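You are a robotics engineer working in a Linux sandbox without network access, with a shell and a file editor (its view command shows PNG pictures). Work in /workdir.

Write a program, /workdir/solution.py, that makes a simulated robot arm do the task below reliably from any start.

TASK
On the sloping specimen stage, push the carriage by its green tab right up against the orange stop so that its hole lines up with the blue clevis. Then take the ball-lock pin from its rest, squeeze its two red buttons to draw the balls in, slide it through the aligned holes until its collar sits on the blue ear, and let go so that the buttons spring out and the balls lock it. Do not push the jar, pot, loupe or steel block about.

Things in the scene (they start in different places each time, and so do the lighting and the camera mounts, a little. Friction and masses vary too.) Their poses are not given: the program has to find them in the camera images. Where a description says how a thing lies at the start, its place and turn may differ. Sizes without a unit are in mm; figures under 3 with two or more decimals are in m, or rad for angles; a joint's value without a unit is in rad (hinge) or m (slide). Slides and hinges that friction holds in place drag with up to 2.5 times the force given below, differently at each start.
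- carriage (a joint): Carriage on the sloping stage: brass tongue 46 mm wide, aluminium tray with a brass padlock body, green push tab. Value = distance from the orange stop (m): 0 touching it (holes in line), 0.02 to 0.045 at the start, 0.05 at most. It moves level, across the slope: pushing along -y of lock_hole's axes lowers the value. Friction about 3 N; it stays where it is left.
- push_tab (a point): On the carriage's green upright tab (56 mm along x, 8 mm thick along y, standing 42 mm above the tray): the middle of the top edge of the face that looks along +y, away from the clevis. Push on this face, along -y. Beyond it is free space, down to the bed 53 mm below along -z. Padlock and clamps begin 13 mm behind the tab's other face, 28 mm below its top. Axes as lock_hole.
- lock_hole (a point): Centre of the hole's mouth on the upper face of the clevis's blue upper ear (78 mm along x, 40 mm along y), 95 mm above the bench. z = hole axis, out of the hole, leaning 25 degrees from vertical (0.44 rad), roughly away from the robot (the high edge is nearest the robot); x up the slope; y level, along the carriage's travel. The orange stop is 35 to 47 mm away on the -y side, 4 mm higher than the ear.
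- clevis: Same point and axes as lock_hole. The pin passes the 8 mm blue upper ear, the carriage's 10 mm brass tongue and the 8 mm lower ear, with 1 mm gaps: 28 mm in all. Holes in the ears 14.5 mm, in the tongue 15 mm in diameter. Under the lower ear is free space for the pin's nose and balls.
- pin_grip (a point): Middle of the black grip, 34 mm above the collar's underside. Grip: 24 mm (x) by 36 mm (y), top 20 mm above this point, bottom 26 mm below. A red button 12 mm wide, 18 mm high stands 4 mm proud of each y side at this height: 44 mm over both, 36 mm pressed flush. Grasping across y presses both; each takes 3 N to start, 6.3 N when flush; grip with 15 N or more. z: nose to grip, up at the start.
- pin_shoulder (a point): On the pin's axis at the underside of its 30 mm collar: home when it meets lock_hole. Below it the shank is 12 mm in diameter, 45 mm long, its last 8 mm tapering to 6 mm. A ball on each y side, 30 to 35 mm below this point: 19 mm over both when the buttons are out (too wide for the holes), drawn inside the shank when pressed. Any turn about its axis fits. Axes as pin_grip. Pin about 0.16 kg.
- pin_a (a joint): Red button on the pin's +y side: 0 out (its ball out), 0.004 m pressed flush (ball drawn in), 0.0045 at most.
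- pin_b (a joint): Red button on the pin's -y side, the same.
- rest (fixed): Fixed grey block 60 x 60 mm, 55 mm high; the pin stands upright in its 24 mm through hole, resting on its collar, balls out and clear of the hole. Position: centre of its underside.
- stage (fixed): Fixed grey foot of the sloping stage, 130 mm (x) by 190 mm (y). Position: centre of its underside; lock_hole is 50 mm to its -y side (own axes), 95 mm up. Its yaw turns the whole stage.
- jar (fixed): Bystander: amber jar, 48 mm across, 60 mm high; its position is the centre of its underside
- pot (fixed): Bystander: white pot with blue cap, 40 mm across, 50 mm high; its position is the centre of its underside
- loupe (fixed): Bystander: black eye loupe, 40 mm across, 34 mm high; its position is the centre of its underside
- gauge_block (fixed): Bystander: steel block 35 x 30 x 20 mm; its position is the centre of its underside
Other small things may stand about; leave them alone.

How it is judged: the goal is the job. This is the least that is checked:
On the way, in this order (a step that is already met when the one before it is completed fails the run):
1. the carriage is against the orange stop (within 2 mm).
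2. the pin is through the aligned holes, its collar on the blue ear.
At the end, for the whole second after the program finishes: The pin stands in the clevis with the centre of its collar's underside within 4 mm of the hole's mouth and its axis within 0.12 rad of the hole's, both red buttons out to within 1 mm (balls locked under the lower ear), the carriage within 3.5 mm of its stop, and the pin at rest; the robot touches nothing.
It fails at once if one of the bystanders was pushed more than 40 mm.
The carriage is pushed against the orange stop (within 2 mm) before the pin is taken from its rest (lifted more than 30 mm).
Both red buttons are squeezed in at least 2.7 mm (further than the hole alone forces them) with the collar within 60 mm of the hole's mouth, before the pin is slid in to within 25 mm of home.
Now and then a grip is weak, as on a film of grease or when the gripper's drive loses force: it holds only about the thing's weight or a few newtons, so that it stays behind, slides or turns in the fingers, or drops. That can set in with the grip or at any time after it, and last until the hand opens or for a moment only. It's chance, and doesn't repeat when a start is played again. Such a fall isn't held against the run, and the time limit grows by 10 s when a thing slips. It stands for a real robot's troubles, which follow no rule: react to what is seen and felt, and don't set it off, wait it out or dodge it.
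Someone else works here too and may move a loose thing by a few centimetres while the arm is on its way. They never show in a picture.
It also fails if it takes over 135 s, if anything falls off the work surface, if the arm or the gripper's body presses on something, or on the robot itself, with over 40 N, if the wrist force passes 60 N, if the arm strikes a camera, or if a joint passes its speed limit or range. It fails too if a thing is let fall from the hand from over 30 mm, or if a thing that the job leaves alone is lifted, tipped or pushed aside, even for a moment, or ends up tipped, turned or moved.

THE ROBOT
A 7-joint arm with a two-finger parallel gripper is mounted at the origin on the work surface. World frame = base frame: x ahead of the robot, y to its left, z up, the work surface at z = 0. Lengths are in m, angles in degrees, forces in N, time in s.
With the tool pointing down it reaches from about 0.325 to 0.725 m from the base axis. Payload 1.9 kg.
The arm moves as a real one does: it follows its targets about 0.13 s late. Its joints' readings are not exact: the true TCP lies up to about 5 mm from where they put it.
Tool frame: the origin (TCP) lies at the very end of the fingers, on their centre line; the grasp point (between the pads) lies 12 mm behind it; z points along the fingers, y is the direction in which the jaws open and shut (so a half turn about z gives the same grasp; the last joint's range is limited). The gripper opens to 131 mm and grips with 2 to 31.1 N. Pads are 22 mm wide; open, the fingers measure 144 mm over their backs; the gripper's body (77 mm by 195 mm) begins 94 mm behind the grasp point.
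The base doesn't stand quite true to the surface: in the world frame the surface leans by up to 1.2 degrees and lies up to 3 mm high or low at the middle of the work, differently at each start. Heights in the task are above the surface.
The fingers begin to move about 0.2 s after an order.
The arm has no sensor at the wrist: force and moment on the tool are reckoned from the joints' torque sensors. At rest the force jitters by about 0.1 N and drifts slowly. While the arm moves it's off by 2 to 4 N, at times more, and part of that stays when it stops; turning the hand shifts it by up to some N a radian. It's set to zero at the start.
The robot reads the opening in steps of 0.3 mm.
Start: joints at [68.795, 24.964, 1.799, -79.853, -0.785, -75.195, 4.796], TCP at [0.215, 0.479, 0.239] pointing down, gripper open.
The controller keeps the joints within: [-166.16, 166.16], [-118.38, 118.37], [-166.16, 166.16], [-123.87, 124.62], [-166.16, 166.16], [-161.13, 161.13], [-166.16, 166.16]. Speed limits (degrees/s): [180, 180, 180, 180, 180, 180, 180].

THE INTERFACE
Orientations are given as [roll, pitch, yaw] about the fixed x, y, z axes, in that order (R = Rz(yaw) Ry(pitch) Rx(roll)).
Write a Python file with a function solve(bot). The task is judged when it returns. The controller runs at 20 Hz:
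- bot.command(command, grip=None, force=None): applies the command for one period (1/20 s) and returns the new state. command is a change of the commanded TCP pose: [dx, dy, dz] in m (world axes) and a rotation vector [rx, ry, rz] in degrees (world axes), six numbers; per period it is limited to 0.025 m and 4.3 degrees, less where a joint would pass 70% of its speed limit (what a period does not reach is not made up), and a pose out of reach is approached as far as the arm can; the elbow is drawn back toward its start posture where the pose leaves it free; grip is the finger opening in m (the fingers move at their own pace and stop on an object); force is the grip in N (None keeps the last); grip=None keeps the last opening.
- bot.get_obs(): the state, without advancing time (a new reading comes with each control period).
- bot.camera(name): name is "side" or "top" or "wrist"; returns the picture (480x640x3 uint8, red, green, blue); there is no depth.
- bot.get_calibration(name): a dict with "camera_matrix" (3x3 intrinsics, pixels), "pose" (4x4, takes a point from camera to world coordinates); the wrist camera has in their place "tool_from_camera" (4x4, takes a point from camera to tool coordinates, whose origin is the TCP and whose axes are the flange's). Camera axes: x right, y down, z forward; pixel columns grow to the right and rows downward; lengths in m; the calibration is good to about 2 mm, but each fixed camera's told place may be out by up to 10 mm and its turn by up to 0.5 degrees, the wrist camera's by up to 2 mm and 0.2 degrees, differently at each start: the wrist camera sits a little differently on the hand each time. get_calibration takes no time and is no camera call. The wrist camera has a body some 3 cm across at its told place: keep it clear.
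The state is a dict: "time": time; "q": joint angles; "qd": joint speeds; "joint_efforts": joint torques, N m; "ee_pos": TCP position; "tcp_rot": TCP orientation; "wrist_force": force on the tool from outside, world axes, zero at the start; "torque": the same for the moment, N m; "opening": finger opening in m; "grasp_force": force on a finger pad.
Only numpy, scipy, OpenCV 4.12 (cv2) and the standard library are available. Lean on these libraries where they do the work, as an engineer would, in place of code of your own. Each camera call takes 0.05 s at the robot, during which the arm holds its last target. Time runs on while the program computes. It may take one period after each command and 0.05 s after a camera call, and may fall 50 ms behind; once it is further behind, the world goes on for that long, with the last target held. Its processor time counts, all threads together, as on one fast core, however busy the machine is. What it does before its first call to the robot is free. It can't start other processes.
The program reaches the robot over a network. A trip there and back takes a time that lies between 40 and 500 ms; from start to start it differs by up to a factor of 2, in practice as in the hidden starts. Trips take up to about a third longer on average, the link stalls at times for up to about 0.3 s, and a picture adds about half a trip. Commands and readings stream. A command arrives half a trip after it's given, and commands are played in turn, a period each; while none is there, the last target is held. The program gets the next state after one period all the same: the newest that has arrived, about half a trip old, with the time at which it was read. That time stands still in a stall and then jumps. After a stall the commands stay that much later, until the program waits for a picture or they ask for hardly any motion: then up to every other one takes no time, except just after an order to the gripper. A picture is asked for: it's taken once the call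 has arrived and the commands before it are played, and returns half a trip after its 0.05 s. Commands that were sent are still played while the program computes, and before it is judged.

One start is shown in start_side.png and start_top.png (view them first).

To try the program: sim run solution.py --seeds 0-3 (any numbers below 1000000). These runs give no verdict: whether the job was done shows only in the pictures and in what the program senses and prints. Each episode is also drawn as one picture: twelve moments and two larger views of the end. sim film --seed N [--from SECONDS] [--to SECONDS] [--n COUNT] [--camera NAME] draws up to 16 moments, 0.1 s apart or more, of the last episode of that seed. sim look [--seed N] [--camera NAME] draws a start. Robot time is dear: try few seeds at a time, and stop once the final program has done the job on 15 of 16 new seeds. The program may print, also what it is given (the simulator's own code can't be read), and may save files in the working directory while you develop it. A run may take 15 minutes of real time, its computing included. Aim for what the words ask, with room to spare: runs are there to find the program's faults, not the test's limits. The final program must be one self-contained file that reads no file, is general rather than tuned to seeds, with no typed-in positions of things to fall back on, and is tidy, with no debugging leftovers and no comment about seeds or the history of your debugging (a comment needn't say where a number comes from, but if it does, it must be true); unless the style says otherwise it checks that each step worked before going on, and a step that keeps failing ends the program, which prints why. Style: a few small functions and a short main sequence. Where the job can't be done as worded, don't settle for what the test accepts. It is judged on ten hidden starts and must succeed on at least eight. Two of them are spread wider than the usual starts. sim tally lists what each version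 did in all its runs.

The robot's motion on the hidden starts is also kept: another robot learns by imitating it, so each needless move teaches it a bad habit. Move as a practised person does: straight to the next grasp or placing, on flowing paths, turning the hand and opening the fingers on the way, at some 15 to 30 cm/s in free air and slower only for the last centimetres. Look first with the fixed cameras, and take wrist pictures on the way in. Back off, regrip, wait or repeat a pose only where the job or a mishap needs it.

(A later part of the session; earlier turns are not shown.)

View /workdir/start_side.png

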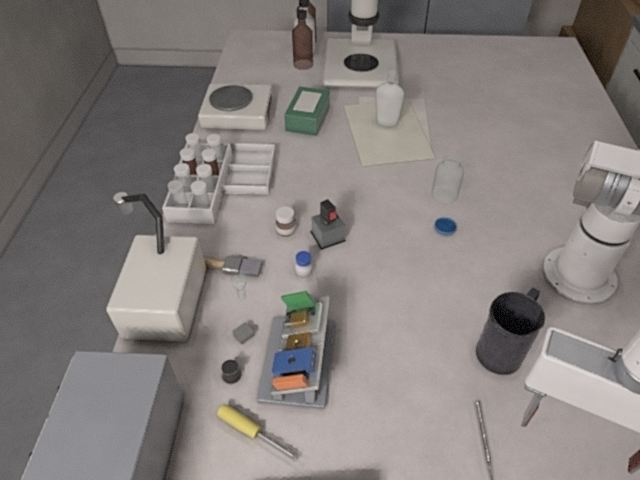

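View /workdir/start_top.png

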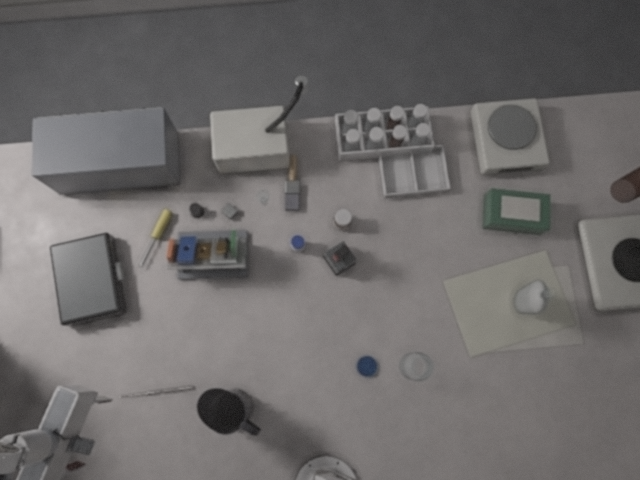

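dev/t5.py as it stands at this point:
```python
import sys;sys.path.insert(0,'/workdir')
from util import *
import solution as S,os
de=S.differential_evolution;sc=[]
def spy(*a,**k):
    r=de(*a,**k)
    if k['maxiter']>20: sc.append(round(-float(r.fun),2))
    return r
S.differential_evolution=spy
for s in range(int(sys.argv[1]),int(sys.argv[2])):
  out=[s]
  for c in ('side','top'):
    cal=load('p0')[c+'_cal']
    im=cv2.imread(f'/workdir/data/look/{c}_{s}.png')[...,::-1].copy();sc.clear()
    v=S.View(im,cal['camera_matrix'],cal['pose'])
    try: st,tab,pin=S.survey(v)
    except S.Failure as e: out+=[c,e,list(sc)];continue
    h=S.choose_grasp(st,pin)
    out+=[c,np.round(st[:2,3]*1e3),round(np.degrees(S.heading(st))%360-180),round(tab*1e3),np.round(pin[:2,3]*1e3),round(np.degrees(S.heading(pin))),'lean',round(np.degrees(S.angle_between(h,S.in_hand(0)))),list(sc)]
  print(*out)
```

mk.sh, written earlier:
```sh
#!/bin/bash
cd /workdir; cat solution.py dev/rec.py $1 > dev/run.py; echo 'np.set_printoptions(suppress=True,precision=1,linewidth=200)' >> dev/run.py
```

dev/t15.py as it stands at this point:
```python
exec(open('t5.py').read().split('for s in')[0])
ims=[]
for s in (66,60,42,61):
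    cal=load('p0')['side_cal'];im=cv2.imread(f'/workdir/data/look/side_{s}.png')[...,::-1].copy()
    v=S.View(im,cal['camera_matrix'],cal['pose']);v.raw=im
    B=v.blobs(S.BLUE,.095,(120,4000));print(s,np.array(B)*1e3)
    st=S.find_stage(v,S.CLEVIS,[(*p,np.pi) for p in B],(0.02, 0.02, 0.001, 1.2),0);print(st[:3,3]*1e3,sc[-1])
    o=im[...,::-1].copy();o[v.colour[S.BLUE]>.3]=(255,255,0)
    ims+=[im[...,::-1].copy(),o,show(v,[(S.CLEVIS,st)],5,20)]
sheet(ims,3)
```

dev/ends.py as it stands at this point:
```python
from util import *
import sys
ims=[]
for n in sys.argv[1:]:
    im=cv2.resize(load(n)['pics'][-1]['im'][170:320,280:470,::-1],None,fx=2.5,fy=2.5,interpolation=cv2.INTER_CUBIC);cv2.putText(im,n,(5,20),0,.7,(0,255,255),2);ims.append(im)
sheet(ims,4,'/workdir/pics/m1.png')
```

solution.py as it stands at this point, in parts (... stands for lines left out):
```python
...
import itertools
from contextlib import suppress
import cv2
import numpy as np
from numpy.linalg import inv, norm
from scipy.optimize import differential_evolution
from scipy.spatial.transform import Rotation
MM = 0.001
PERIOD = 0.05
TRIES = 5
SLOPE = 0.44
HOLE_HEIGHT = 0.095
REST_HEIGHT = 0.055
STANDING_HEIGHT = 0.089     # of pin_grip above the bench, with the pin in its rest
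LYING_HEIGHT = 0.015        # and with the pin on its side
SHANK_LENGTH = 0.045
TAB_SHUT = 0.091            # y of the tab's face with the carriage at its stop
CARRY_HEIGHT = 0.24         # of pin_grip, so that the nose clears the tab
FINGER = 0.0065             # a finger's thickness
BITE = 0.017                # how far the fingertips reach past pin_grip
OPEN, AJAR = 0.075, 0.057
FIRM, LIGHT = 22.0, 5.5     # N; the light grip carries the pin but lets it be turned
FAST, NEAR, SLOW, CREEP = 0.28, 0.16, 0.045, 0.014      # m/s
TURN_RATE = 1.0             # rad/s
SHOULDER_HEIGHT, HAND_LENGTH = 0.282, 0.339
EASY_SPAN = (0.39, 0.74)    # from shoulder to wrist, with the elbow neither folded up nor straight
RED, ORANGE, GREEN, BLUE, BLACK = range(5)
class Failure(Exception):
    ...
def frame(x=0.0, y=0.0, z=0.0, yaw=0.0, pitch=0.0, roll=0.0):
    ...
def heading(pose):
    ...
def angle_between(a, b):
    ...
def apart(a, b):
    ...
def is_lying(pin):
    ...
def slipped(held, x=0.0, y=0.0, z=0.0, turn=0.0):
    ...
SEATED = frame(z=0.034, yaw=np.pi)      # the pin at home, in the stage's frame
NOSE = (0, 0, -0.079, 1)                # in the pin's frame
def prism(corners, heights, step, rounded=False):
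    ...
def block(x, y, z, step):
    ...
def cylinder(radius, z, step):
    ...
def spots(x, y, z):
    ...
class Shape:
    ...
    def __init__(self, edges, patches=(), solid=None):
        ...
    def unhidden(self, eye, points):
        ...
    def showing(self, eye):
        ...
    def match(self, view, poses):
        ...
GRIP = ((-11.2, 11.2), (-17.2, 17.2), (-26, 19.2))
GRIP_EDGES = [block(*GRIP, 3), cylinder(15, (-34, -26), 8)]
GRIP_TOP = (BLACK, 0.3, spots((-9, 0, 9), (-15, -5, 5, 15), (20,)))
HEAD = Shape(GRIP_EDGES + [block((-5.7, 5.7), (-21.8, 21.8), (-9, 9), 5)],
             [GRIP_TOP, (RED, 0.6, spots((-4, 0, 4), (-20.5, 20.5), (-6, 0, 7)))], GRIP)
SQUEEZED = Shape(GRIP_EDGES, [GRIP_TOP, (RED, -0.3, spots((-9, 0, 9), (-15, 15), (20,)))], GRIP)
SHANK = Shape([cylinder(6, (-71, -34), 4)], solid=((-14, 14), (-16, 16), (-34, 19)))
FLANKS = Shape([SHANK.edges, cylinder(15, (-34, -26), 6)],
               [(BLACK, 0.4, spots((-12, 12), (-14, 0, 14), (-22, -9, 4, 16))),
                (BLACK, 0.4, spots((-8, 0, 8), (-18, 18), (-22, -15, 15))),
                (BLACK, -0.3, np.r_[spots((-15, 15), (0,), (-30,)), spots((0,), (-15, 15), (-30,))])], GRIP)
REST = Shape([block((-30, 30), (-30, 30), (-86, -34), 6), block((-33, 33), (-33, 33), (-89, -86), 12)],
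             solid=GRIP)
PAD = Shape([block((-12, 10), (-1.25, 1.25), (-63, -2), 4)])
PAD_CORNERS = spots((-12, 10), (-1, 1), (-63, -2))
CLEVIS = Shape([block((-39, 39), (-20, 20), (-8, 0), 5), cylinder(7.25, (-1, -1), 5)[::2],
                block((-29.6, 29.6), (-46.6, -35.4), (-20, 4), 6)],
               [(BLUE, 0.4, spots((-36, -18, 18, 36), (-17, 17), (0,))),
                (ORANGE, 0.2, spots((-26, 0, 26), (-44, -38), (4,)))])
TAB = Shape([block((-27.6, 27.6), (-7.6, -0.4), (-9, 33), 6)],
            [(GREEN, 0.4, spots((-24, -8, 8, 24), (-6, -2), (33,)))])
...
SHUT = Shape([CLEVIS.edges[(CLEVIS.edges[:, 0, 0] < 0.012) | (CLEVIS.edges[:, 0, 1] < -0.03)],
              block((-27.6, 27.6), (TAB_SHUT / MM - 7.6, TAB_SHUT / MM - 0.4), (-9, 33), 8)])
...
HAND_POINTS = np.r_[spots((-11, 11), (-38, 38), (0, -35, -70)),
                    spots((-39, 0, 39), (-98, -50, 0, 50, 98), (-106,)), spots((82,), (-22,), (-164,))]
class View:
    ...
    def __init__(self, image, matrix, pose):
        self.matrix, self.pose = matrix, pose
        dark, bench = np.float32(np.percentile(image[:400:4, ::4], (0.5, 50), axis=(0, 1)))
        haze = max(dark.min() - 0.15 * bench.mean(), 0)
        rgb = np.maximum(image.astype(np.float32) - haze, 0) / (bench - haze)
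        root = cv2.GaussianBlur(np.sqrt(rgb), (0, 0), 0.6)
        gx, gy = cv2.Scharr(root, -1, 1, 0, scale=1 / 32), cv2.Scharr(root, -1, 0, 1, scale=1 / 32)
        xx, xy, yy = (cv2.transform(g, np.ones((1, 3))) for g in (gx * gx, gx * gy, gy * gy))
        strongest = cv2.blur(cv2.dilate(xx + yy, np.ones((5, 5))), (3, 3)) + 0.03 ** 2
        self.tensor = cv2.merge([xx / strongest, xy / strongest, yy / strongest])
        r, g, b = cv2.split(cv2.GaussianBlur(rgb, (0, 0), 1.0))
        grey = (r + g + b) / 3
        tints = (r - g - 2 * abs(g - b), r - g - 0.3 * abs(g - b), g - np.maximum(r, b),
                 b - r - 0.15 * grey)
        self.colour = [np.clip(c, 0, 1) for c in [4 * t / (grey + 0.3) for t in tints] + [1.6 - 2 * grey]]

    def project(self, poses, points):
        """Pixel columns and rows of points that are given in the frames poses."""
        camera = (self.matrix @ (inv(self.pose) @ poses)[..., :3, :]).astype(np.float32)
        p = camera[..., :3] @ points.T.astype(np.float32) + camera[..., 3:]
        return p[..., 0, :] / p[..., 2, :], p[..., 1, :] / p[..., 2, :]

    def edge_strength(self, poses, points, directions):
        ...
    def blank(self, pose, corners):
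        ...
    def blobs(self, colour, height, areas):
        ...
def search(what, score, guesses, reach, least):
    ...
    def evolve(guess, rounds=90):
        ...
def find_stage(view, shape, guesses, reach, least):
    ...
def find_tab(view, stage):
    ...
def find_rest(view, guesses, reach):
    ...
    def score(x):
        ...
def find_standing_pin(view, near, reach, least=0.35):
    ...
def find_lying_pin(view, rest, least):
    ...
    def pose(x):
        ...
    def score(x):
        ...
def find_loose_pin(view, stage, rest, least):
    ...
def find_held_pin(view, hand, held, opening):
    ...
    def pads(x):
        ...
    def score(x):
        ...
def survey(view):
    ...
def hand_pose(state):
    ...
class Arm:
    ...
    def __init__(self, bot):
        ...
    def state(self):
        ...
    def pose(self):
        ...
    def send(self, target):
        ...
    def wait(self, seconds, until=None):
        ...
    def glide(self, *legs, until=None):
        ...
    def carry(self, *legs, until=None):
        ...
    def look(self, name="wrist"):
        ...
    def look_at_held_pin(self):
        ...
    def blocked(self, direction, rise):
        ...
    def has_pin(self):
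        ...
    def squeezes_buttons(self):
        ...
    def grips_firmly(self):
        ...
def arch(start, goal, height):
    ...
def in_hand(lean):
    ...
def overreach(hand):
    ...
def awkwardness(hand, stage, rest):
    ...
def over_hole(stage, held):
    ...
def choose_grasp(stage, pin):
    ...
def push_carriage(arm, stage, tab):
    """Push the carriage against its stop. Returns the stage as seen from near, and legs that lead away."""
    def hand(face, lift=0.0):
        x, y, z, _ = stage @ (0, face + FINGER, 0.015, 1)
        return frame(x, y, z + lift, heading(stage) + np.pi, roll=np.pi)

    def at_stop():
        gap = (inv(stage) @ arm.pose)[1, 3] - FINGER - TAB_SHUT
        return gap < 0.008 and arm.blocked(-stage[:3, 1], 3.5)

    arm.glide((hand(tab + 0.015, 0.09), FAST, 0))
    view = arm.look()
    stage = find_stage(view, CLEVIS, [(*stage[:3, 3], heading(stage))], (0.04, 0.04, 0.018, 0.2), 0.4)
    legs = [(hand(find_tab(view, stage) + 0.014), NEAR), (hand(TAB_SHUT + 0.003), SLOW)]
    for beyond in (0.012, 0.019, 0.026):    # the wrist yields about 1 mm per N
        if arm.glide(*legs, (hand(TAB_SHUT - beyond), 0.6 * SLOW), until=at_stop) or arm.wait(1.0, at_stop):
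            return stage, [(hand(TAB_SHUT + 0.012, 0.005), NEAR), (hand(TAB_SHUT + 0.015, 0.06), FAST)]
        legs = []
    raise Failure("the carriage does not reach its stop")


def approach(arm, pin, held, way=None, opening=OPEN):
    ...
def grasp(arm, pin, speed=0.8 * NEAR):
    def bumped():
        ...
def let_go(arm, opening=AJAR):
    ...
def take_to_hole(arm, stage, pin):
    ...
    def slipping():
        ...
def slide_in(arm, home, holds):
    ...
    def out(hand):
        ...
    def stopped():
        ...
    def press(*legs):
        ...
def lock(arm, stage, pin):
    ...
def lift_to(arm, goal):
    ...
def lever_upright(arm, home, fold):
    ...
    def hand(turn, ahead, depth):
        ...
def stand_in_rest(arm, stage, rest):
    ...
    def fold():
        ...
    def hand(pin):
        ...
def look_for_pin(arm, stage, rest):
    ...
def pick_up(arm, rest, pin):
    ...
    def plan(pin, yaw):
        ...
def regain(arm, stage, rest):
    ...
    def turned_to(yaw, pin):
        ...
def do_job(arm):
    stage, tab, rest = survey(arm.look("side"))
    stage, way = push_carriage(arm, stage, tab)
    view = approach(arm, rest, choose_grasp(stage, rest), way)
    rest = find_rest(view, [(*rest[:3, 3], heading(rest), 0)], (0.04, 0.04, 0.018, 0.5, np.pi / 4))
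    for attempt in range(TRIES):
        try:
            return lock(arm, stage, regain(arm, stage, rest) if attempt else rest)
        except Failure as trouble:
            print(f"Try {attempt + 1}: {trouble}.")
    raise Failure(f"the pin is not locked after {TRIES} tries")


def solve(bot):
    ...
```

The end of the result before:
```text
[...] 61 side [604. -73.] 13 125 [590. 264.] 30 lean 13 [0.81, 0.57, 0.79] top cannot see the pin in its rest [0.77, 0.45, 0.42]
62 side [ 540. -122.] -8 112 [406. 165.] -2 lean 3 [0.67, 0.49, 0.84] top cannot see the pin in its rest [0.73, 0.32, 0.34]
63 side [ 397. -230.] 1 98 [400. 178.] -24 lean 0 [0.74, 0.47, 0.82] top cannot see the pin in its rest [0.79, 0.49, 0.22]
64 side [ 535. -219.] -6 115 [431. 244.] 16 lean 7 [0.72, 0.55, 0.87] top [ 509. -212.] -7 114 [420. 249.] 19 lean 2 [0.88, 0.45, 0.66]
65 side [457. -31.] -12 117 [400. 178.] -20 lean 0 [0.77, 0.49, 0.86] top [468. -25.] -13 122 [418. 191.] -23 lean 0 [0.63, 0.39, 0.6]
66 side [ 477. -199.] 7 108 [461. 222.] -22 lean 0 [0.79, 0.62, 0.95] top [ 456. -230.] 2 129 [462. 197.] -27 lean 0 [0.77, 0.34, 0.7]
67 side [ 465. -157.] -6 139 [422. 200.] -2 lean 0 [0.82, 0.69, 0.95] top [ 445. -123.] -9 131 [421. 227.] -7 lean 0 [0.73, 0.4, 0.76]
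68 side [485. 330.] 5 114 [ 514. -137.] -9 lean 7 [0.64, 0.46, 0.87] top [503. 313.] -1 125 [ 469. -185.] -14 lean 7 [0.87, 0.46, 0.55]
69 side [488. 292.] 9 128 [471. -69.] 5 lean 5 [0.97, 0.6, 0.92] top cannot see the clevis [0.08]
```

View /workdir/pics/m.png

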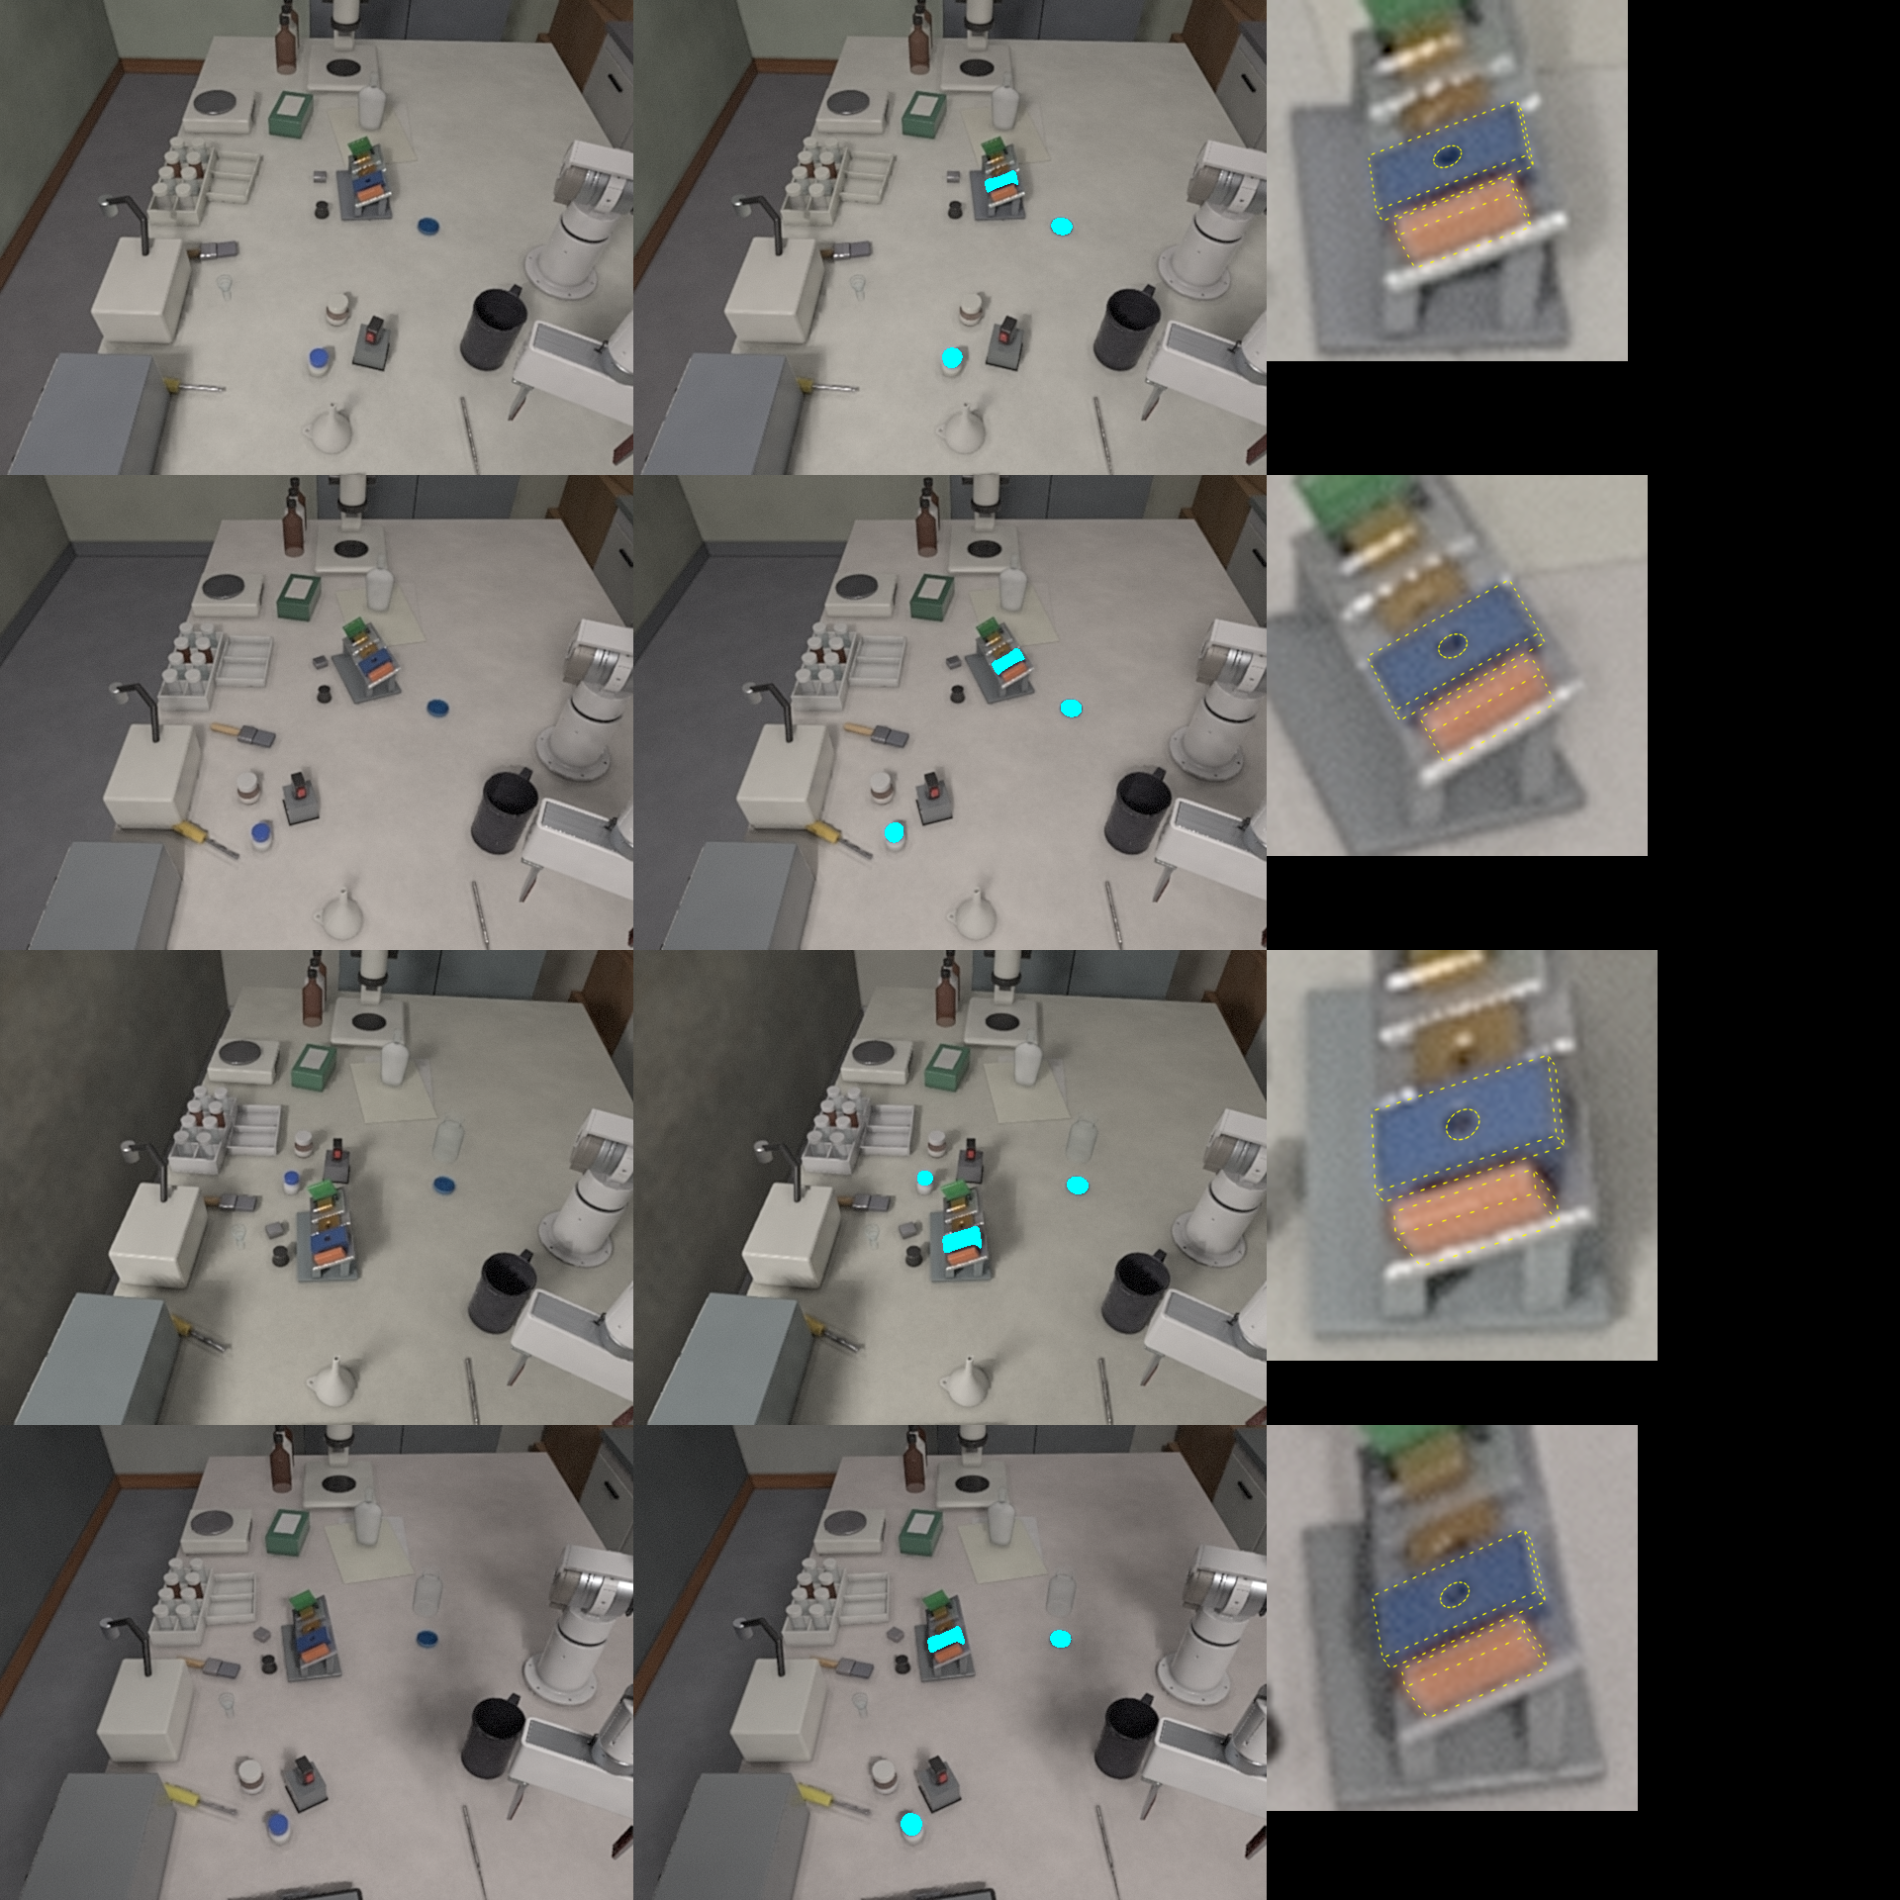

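```bash
cd /workdir/dev; cat > t16.py <<'E'
exec(open('t5.py').read().split('for s in')[0])
from solution import *
def tint(im):
    dark, bench = np.float32(np.percentile(im[:400:4, ::4], (0.5, 50), axis=(0, 1)))
    haze = max(dark.min() - 0.15 * bench.mean(), 0)
    rgb = np.maximum(im.astype(np.float32) - haze, 0) / (bench - haze)
    r,g,b=cv2.split(cv2.GaussianBlur(rgb,(0,0),1.));return (b-r)/((r+g+b)/3+.3)
def at(v,m,T,P): return np.median(cv2.remap(m,*v.project(T[None],P),cv2.INTER_LINEAR))
E=[];F=[];W=[]
for s in list(range(24))+list(range(30,70)):
    cal=load('p0')['side_cal'];im=cv2.imread(f'/workdir/data/look/side_{s}.png')[...,::-1].copy()
    v=View(im,cal['camera_matrix'],cal['pose']);st=find_stage(v,CLEVIS,[(*p,np.pi) for p in v.blobs(BLUE,.095,(120,4000))],(.03,.03,.001,1.2),0);m=tint(im)
    E.append(at(v,m,st,spots((-28,-18,18,28),(-10,0,10),(0,))));F.append(at(v,m,frame(*st[:3,3],heading(st)),spots((-58,-54),(-20,0,30,60),(-85,))))
np.set_printoptions(precision=2)
print(np.sort(E));print(np.sort(F))
for k in list(range(2,19))+list(range(25,34)):
    d=load(f'r{k}');st,tab,rest=survey(mk(View,d['pics'][0]));v=mk(View,d['pics'][1])
    st=find_stage(v,CLEVIS,[(*st[:3,3],heading(st))],(.04,.04,.018,.2),0);a=sc[-1];find_tab(v,st)
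    print(k,a,sc[-1],round(float(at(v,tint(v.raw),st,spots((-28,-18,18,28),(-10,0,10),(0,)))),2),end=' | ')
E
python3 t16.py
```

```text
[0.29 0.32 0.33 0.33 0.34 0.37 0.38 0.39 0.4  0.4  0.41 0.41 0.42 0.44 0.44 0.44 0.46 0.47 0.47 0.47 0.47 0.47 0.47 0.47 0.47 0.48 0.48 0.48 0.48 0.48 0.49 0.49 0.49 0.49 0.49 0.51 0.51 0.52 0.52
 0.52 0.52 0.52 0.53 0.53 0.53 0.54 0.54 0.54 0.54 0.54 0.55 0.55 0.55 0.55 0.55 0.56 0.56 0.56 0.56 0.57 0.58 0.58 0.61 0.66]
[0.03 0.03 0.03 0.03 0.04 0.04 0.04 0.04 0.04 0.04 0.04 0.04 0.04 0.04 0.04 0.04 0.04 0.04 0.04 0.04 0.04 0.04 0.04 0.04 0.04 0.05 0.05 0.05 0.05 0.05 0.05 0.05 0.05 0.05 0.05 0.05 0.05 0.05 0.05
 0.05 0.05 0.05 0.05 0.05 0.05 0.06 0.06 0.06 0.06 0.06 0.06 0.06 0.06 0.06 0.06 0.06 0.06 0.07 0.07 0.07 0.07 0.07 0.08 0.09]
2 1.0 0.6 0.48 | 3 0.95 0.57 0.47 | 4 0.94 0.57 0.41 | 5 1.02 0.54 0.46 | 6 0.83 0.48 0.41 | 7 0.98 0.62 0.46 | 8 1.01 0.58 0.44 | 9 0.98 0.55 0.5 | 10 0.61 0.53 0.24 | 11 0.54 0.55 0.2 | 12 0.97 0.7 0.42 | 13 0.58 0.54 0.15 | 14 0.97 0.59 0.47 | 15 0.95 0.52 0.4 | 16 0.97 0.53 0.49 | 17 1.05 0.5 0.56 | 18 0.53 0.55 0.2 | 25 0.74 0.57 0.28 | 26 1.02 0.57 0.51 | 27 0.72 0.53 0.26 | 28 1.01 0.45 0.45 | 29 0.72 0.52 0.26 | 30 1.03 0.56 0.45 | 31 1.02 0.52 0.47 | 32 1.01 0.6 0.47 | 33 1.01 0.6 0.47 |
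```

```bash
cd /workdir && python3 - <<'E'
s=open('solution.py').read()
a=s.index("        grey = (r + g + b) / 3\n");b=s.index("    def project")
s=s[:a]+'''        grey = (r + g + b) / 3
        tints = (r - g - 2 * abs(g - b), r - g - 0.3 * abs(g - b), g - np.maximum(r, b), b - r)
        red, orange, green, blue = (4 * tint / (grey + 0.3) for tint in tints)
        blue = 1.5 * blue - 0.55    # the stage's grey is faintly blue
        self.colour = [np.clip(c, 0, 1) for c in (red, orange, green, blue, 1.6 - 2 * grey)]

'''+s[b:]
s=s.replace("(0.04, 0.04, 0.018, 0.2), 0.4)","(0.04, 0.04, 0.018, 0.2), 0.35)")
s=s.replace('''    stage, tab, rest = survey(arm.look("side"))
''','''    try:
        stage, tab, rest = survey(arm.look("side"))
    except Failure:
        stage, tab, rest = survey(arm.look("top"))
''')
open('solution.py','w').write(s)
E
cd dev; python3 t16.py | tail -1; echo; (python3 t5.py 0 24; python3 t5.py 30 70) | sed 's/ top.*//' | awk '{printf "%s %s %s %s; ", $1,$(NF-2),$(NF-1),$NF}'
```

```text
2 1.0 0.6 0.48 | 3 0.95 0.57 0.47 | 4 0.94 0.56 0.41 | 5 1.02 0.54 0.46 | 6 0.85 0.48 0.41 | 7 0.98 0.62 0.46 | 8 1.01 0.59 0.44 | 9 0.98 0.55 0.5 | 10 0.73 0.53 0.24 | 11 0.65 0.55 0.2 | 12 0.97 0.7 0.42 | 13 0.65 0.54 0.15 | 14 0.97 0.59 0.47 | 15 0.97 0.52 0.4 | 16 0.97 0.53 0.49 | 17 1.05 0.5 0.56 | 18 0.65 0.55 0.2 | 25 0.84 0.57 0.28 | 26 1.02 0.57 0.51 | 27 0.83 0.53 0.26 | 28 1.01 0.45 0.45 | 29 0.82 0.53 0.26 | 30 1.03 0.56 0.45 | 31 1.01 0.53 0.47 | 32 1.01 0.6 0.47 | 33 1.01 0.6 0.47 | 
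0 [0.86, 0.68, 0.94]; 1 [0.83, 0.58, 0.85]; 2 [0.72, 0.51, 0.97]; 3 [0.84, 0.58, 0.99]; 4 [0.91, 0.62, 1.01]; 5 [0.7, 0.53, 0.74]; 6 [0.72, 0.61, 0.95]; 7 [0.64, 0.51, 0.89]; 8 [0.69, 0.46, 0.89]; 9 [0.86, 0.58, 0.83]; 10 [0.65, 0.35, 1.01]; 11 [0.94, 0.59, 0.9]; 12 [0.78, 0.55, 0.8]; 13 [0.82, 0.54, 0.87]; 14 [0.8, 0.54, 0.81]; 15 [0.91, 0.55, 0.88]; 16 [0.92, 0.63, 0.94]; 17 [0.79, 0.67, 0.98]; 18 [0.67, 0.57, 0.89]; 19 [0.79, 0.6, 0.93]; 20 [0.91, 0.5, 0.92]; 21 [0.82, 0.56, 0.89]; 22 [0.66, 0.43, 0.78]; 23 [0.85, 0.61, 1.08]; 30 [1.0, 0.53, 0.96]; 31 [0.82, 0.49, 0.82]; 32 [0.81, 0.67, 0.98]; 33 [0.78, 0.58, 0.85]; 34 [0.85, 0.66, 0.97]; 35 [0.67, 0.5, 0.89]; 36 [0.82, 0.52, 1.05]; 37 [0.67, 0.46, 0.92]; 38 [0.91, 0.54, 0.95]; 39 [0.88, 0.5, 0.87]; 40 [0.7, 0.5, 0.92]; 41 [0.83, 0.51, 1.07]; 42 [0.76, 0.37, 0.87]; 43 [0.81, 0.6, 1.02]; 44 [0.79, 0.43, 0.79]; 45 [0.73, 0.55, 0.97]; 46 [0.84, 0.51, 1.08]; 47 [0.81, 0.56, 1.02]; 48 [0.75, 0.43, 0.86]; 49 [0.67, 0.39, 0.83]; 50 [0.8, 0.51, 0.97]; 51 [0.77, 0.52, 0.93]; 52 [0.66, 0.44, 0.89]; 53 [0.73, 0.56, 0.9]; 54 [0.85, 0.52, 0.79]; 55 [0.83, 0.5, 0.74]; 56 [0.91, 0.46, 0.96]; 57 [0.91, 0.64, 1.09]; 58 [0.86, 0.61, 0.83]; 59 [0.87, 0.55, 0.88]; 60 [0.69, 0.51, 0.76]; 61 [0.85, 0.57, 0.79]; 62 [0.71, 0.49, 0.84]; 63 [0.78, 0.47, 0.82]; 64 [0.79, 0.55, 0.87]; 65 [0.82, 0.49, 0.86]; 66 [0.86, 0.61, 0.95]; 67 [0.87, 0.69, 0.95]; 68 [0.72, 0.49, 0.87]; 69 [0.98, 0.6, 0.92];
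```

```bash
cd /workdir && cp solution.py dev/v5.py && sim run solution.py --seeds 100-103
```

```text
seed 100: ran (23.01 s, 0.97 s of it while the program computed)
  peaks (forces smoothed over 0.04 s; joint_speed as a share of its limit): {'wrist_N': 20.65, 'joint_speed': 0.29}
  printed:
    The pin is locked.
seed 101: ran (22.91 s, 0.88 s of it while the program computed)
  peaks (forces smoothed over 0.04 s; joint_speed as a share of its limit): {'wrist_N': 18.65, 'joint_speed': 0.36}
  printed:
    The pin is locked.
seed 102: ran (21.42 s, 0.87 s of it while the program computed)
  peaks (forces smoothed over 0.04 s; joint_speed as a share of its limit): {'wrist_N': 17.83, 'joint_speed': 0.34}
  printed:
    The pin is locked.
seed 103: ran (26.12 s, 0.96 s of it while the program computed)
  peaks (forces smoothed over 0.04 s; joint_speed as a share of its limit): {'wrist_N': 15.72, 'joint_speed': 0.24}
  printed:
    The pin is locked.
seed 100 drawn, picture: /workdir/pics/film_43_100.png
seed 101 drawn, picture: /workdir/pics/film_43_101.png
seed 102 drawn, picture: /workdir/pics/film_43_102.png
seed 103 drawn, picture: /workdir/pics/film_43_103.png
4 run
```

```bash
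cd /workdir && cat > dev/fe.py <<'E'
import sys,cv2,glob,os,numpy as np
ims=[]
for s in sys.argv[1:]:
    f=max(glob.glob(f'/workdir/pics/film_*_{s}.png'),key=os.path.getmtime);im=cv2.imread(f)[675:]
    a=cv2.resize(im[150:310,255:465],None,fx=2.2,fy=2.2,interpolation=cv2.INTER_CUBIC);cv2.putText(a,s,(5,22),0,.8,(0,255,255),2);ims.append(a)
while len(ims)%4: ims.append(ims[0]*0)
cv2.imwrite('/workdir/pics/m1.png',np.vstack([np.hstack(ims[i:i+4]) for i in range(0,len(ims),4)]))
E
python3 dev/fe.py 100 101 102 103
```

View /workdir/pics/m1.png

View /workdir/pics/film_43_103.png

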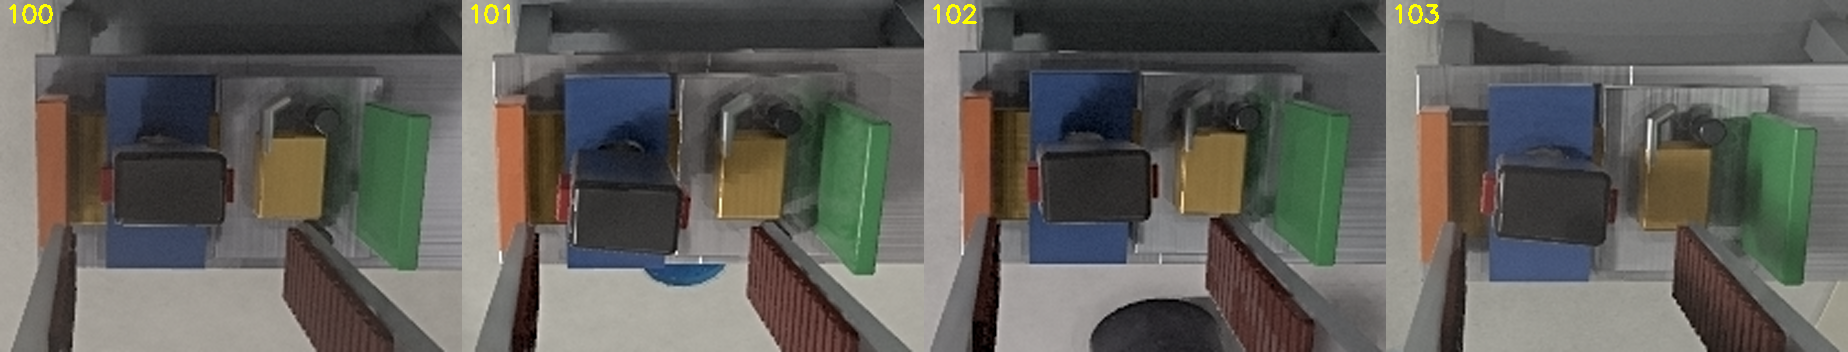

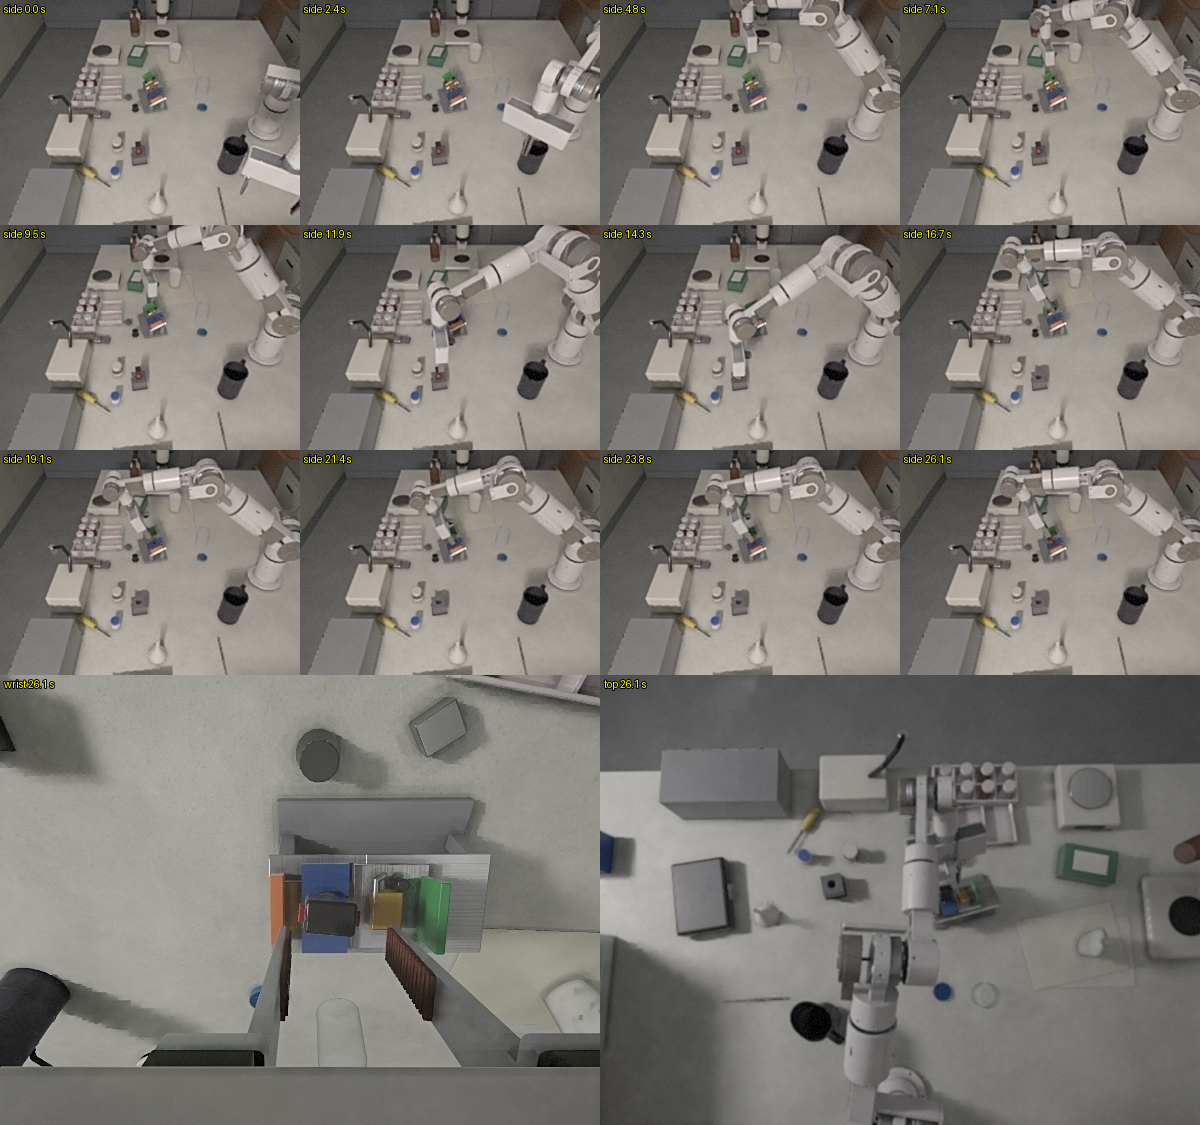

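```bash
cd /workdir && sim run solution.py --seeds 104-109 | grep -v drawn; python3 dev/fe.py 104 105 106 107 108 109
```

View /workdir/pics/m1.png

```text
seed 104: ran (22.4 s, 0.82 s of it while the program computed)
  peaks (forces smoothed over 0.04 s; joint_speed as a share of its limit): {'wrist_N': 15.12, 'joint_speed': 0.32}
  printed:
    The pin is locked.
seed 105: ran (83.19 s, 6.91 s of it while the program computed)
  peaks (forces smoothed over 0.04 s; joint_speed as a share of its limit): {'wrist_N': 19.21, 'joint_speed': 0.3}
  printed:
    Try 1: the pin has slipped in the fingers.
    Try 2: the pin has slipped in the fingers.
    Try 3: the pin has slipped in the fingers.
    The pin is locked.
seed 106: ran (25.74 s, 0.93 s of it while the program computed)
  peaks (forces smoothed over 0.04 s; joint_speed as a share of its limit): {'wrist_N': 20.13, 'joint_speed': 0.22}
  printed:
    The pin is locked.
seed 107: ran (24.41 s, 1.02 s of it while the program computed)
  peaks (forces smoothed over 0.04 s; joint_speed as a share of its limit): {'wrist_N': 16.9, 'joint_speed': 0.25}
  printed:
    The pin is locked.
seed 108: ran (21.58 s, 0.92 s of it while the program computed)
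  peaks (forces smoothed over 0.04 s; joint_speed as a share of its limit): {'wrist_N': 14.41, 'joint_speed': 0.4}
  printed:
    The pin is locked.
seed 109: ran (26.16 s, 0.88 s of it while the program computed)
  peaks (forces smoothed over 0.04 s; joint_speed as a share of its limit): {'wrist_N': 16.75, 'joint_speed': 0.26}
  printed:
    The pin is locked.
6 run
```

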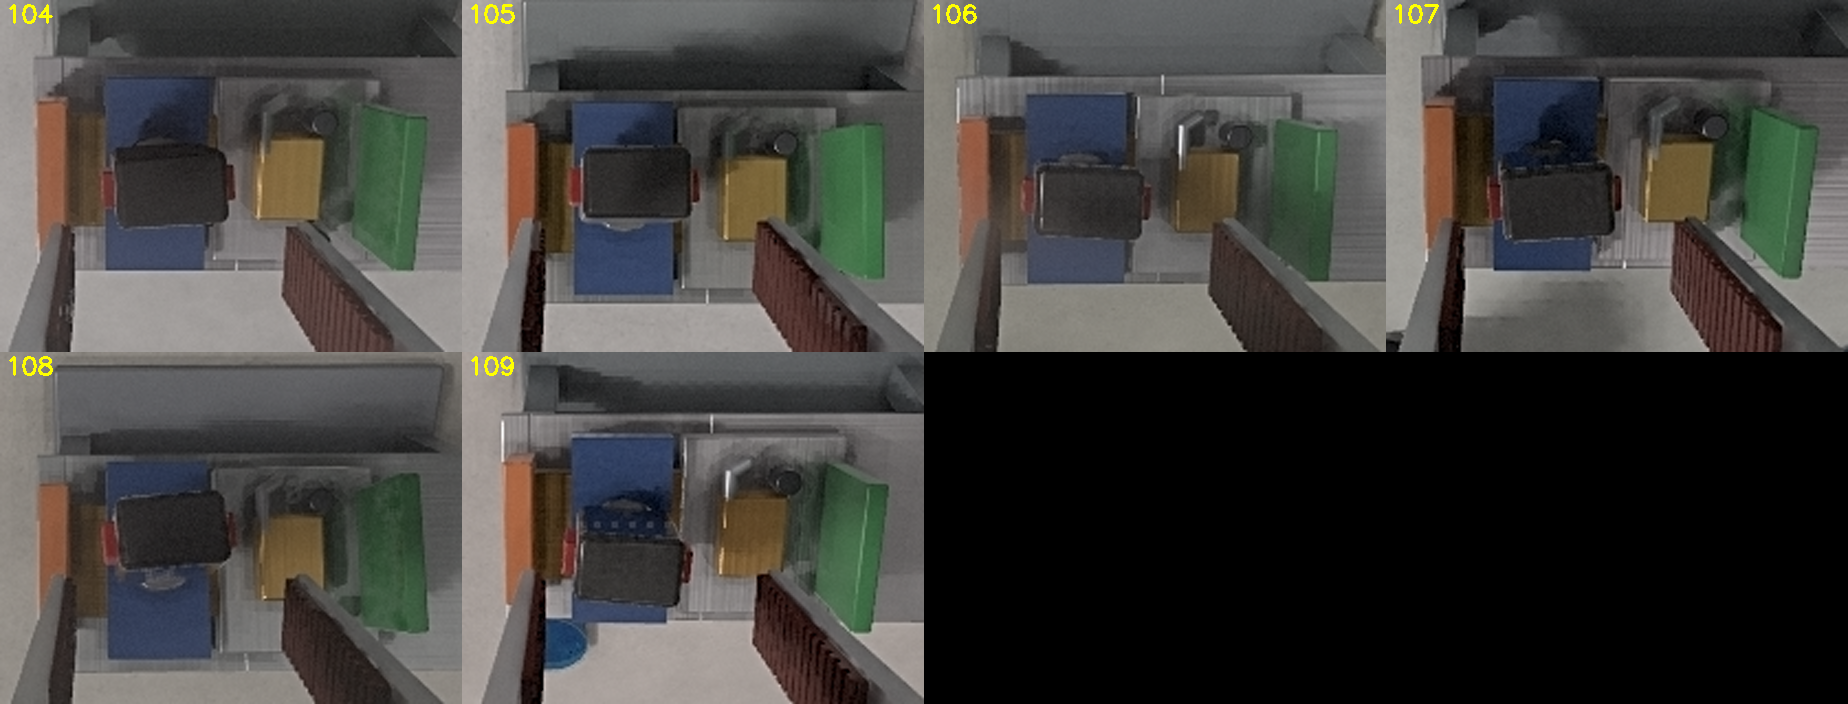

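```bash
cd /workdir && dev/mk.sh && echo "TRIES=1" >> dev/run.py && sim run dev/run.py --seeds 105; cd dev; cat > t17.py <<'E'
exec(open('t11.py').read().split('ims=[]')[0])
def setup(n):
    d=load(n);st,tab,rest=survey(mk(View,d['pics'][0]));st=find_stage(mk(View,d['pics'][1]),CLEVIS,[(*st[:3,3],heading(st))],(.04,.04,.018,.2),0)
    held=choose_grasp(st,rest);p=d['pics'][3];return mk(View,p),hand_pose(p['o']),held,p['o']['opening'],st
if __name__=='__main__':
  ims=[]
  for n in sys.argv[1:]:
    v,H,held,op,st=setup(n);sc.clear();h=find_held_pin(v,H,held,op)
    print(n,'lean',round(np.degrees(angle_between(held,in_hand(0)))),h[:3,3]*1e3-held[:3,3]*1e3,'turn',round(np.degrees(angle_between(h,held)),1),sc)
    ims+=[show(v,[(SQUEEZED,H@h),(SHANK,H@h)],4,25),show(v,[(SQUEEZED,H@held),(SHANK,H@held)],4,25)]
  sheet(ims,4)
E
python3 t17.py r34
```

View /workdir/pics/m.png

```text
seed 105: ran (25.03 s, 0.87 s of it while the program computed)
  peaks (forces smoothed over 0.04 s; joint_speed as a share of its limit): {'wrist_N': 14.62, 'joint_speed': 0.29}
  printed:
    log r34
    The pin is locked.
seed 105 drawn, picture: /workdir/pics/film_50_105.png
1 run
r34 lean 14 [0.2 1.4 0.4] turn 0.2 [0.44, 0.48]
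```

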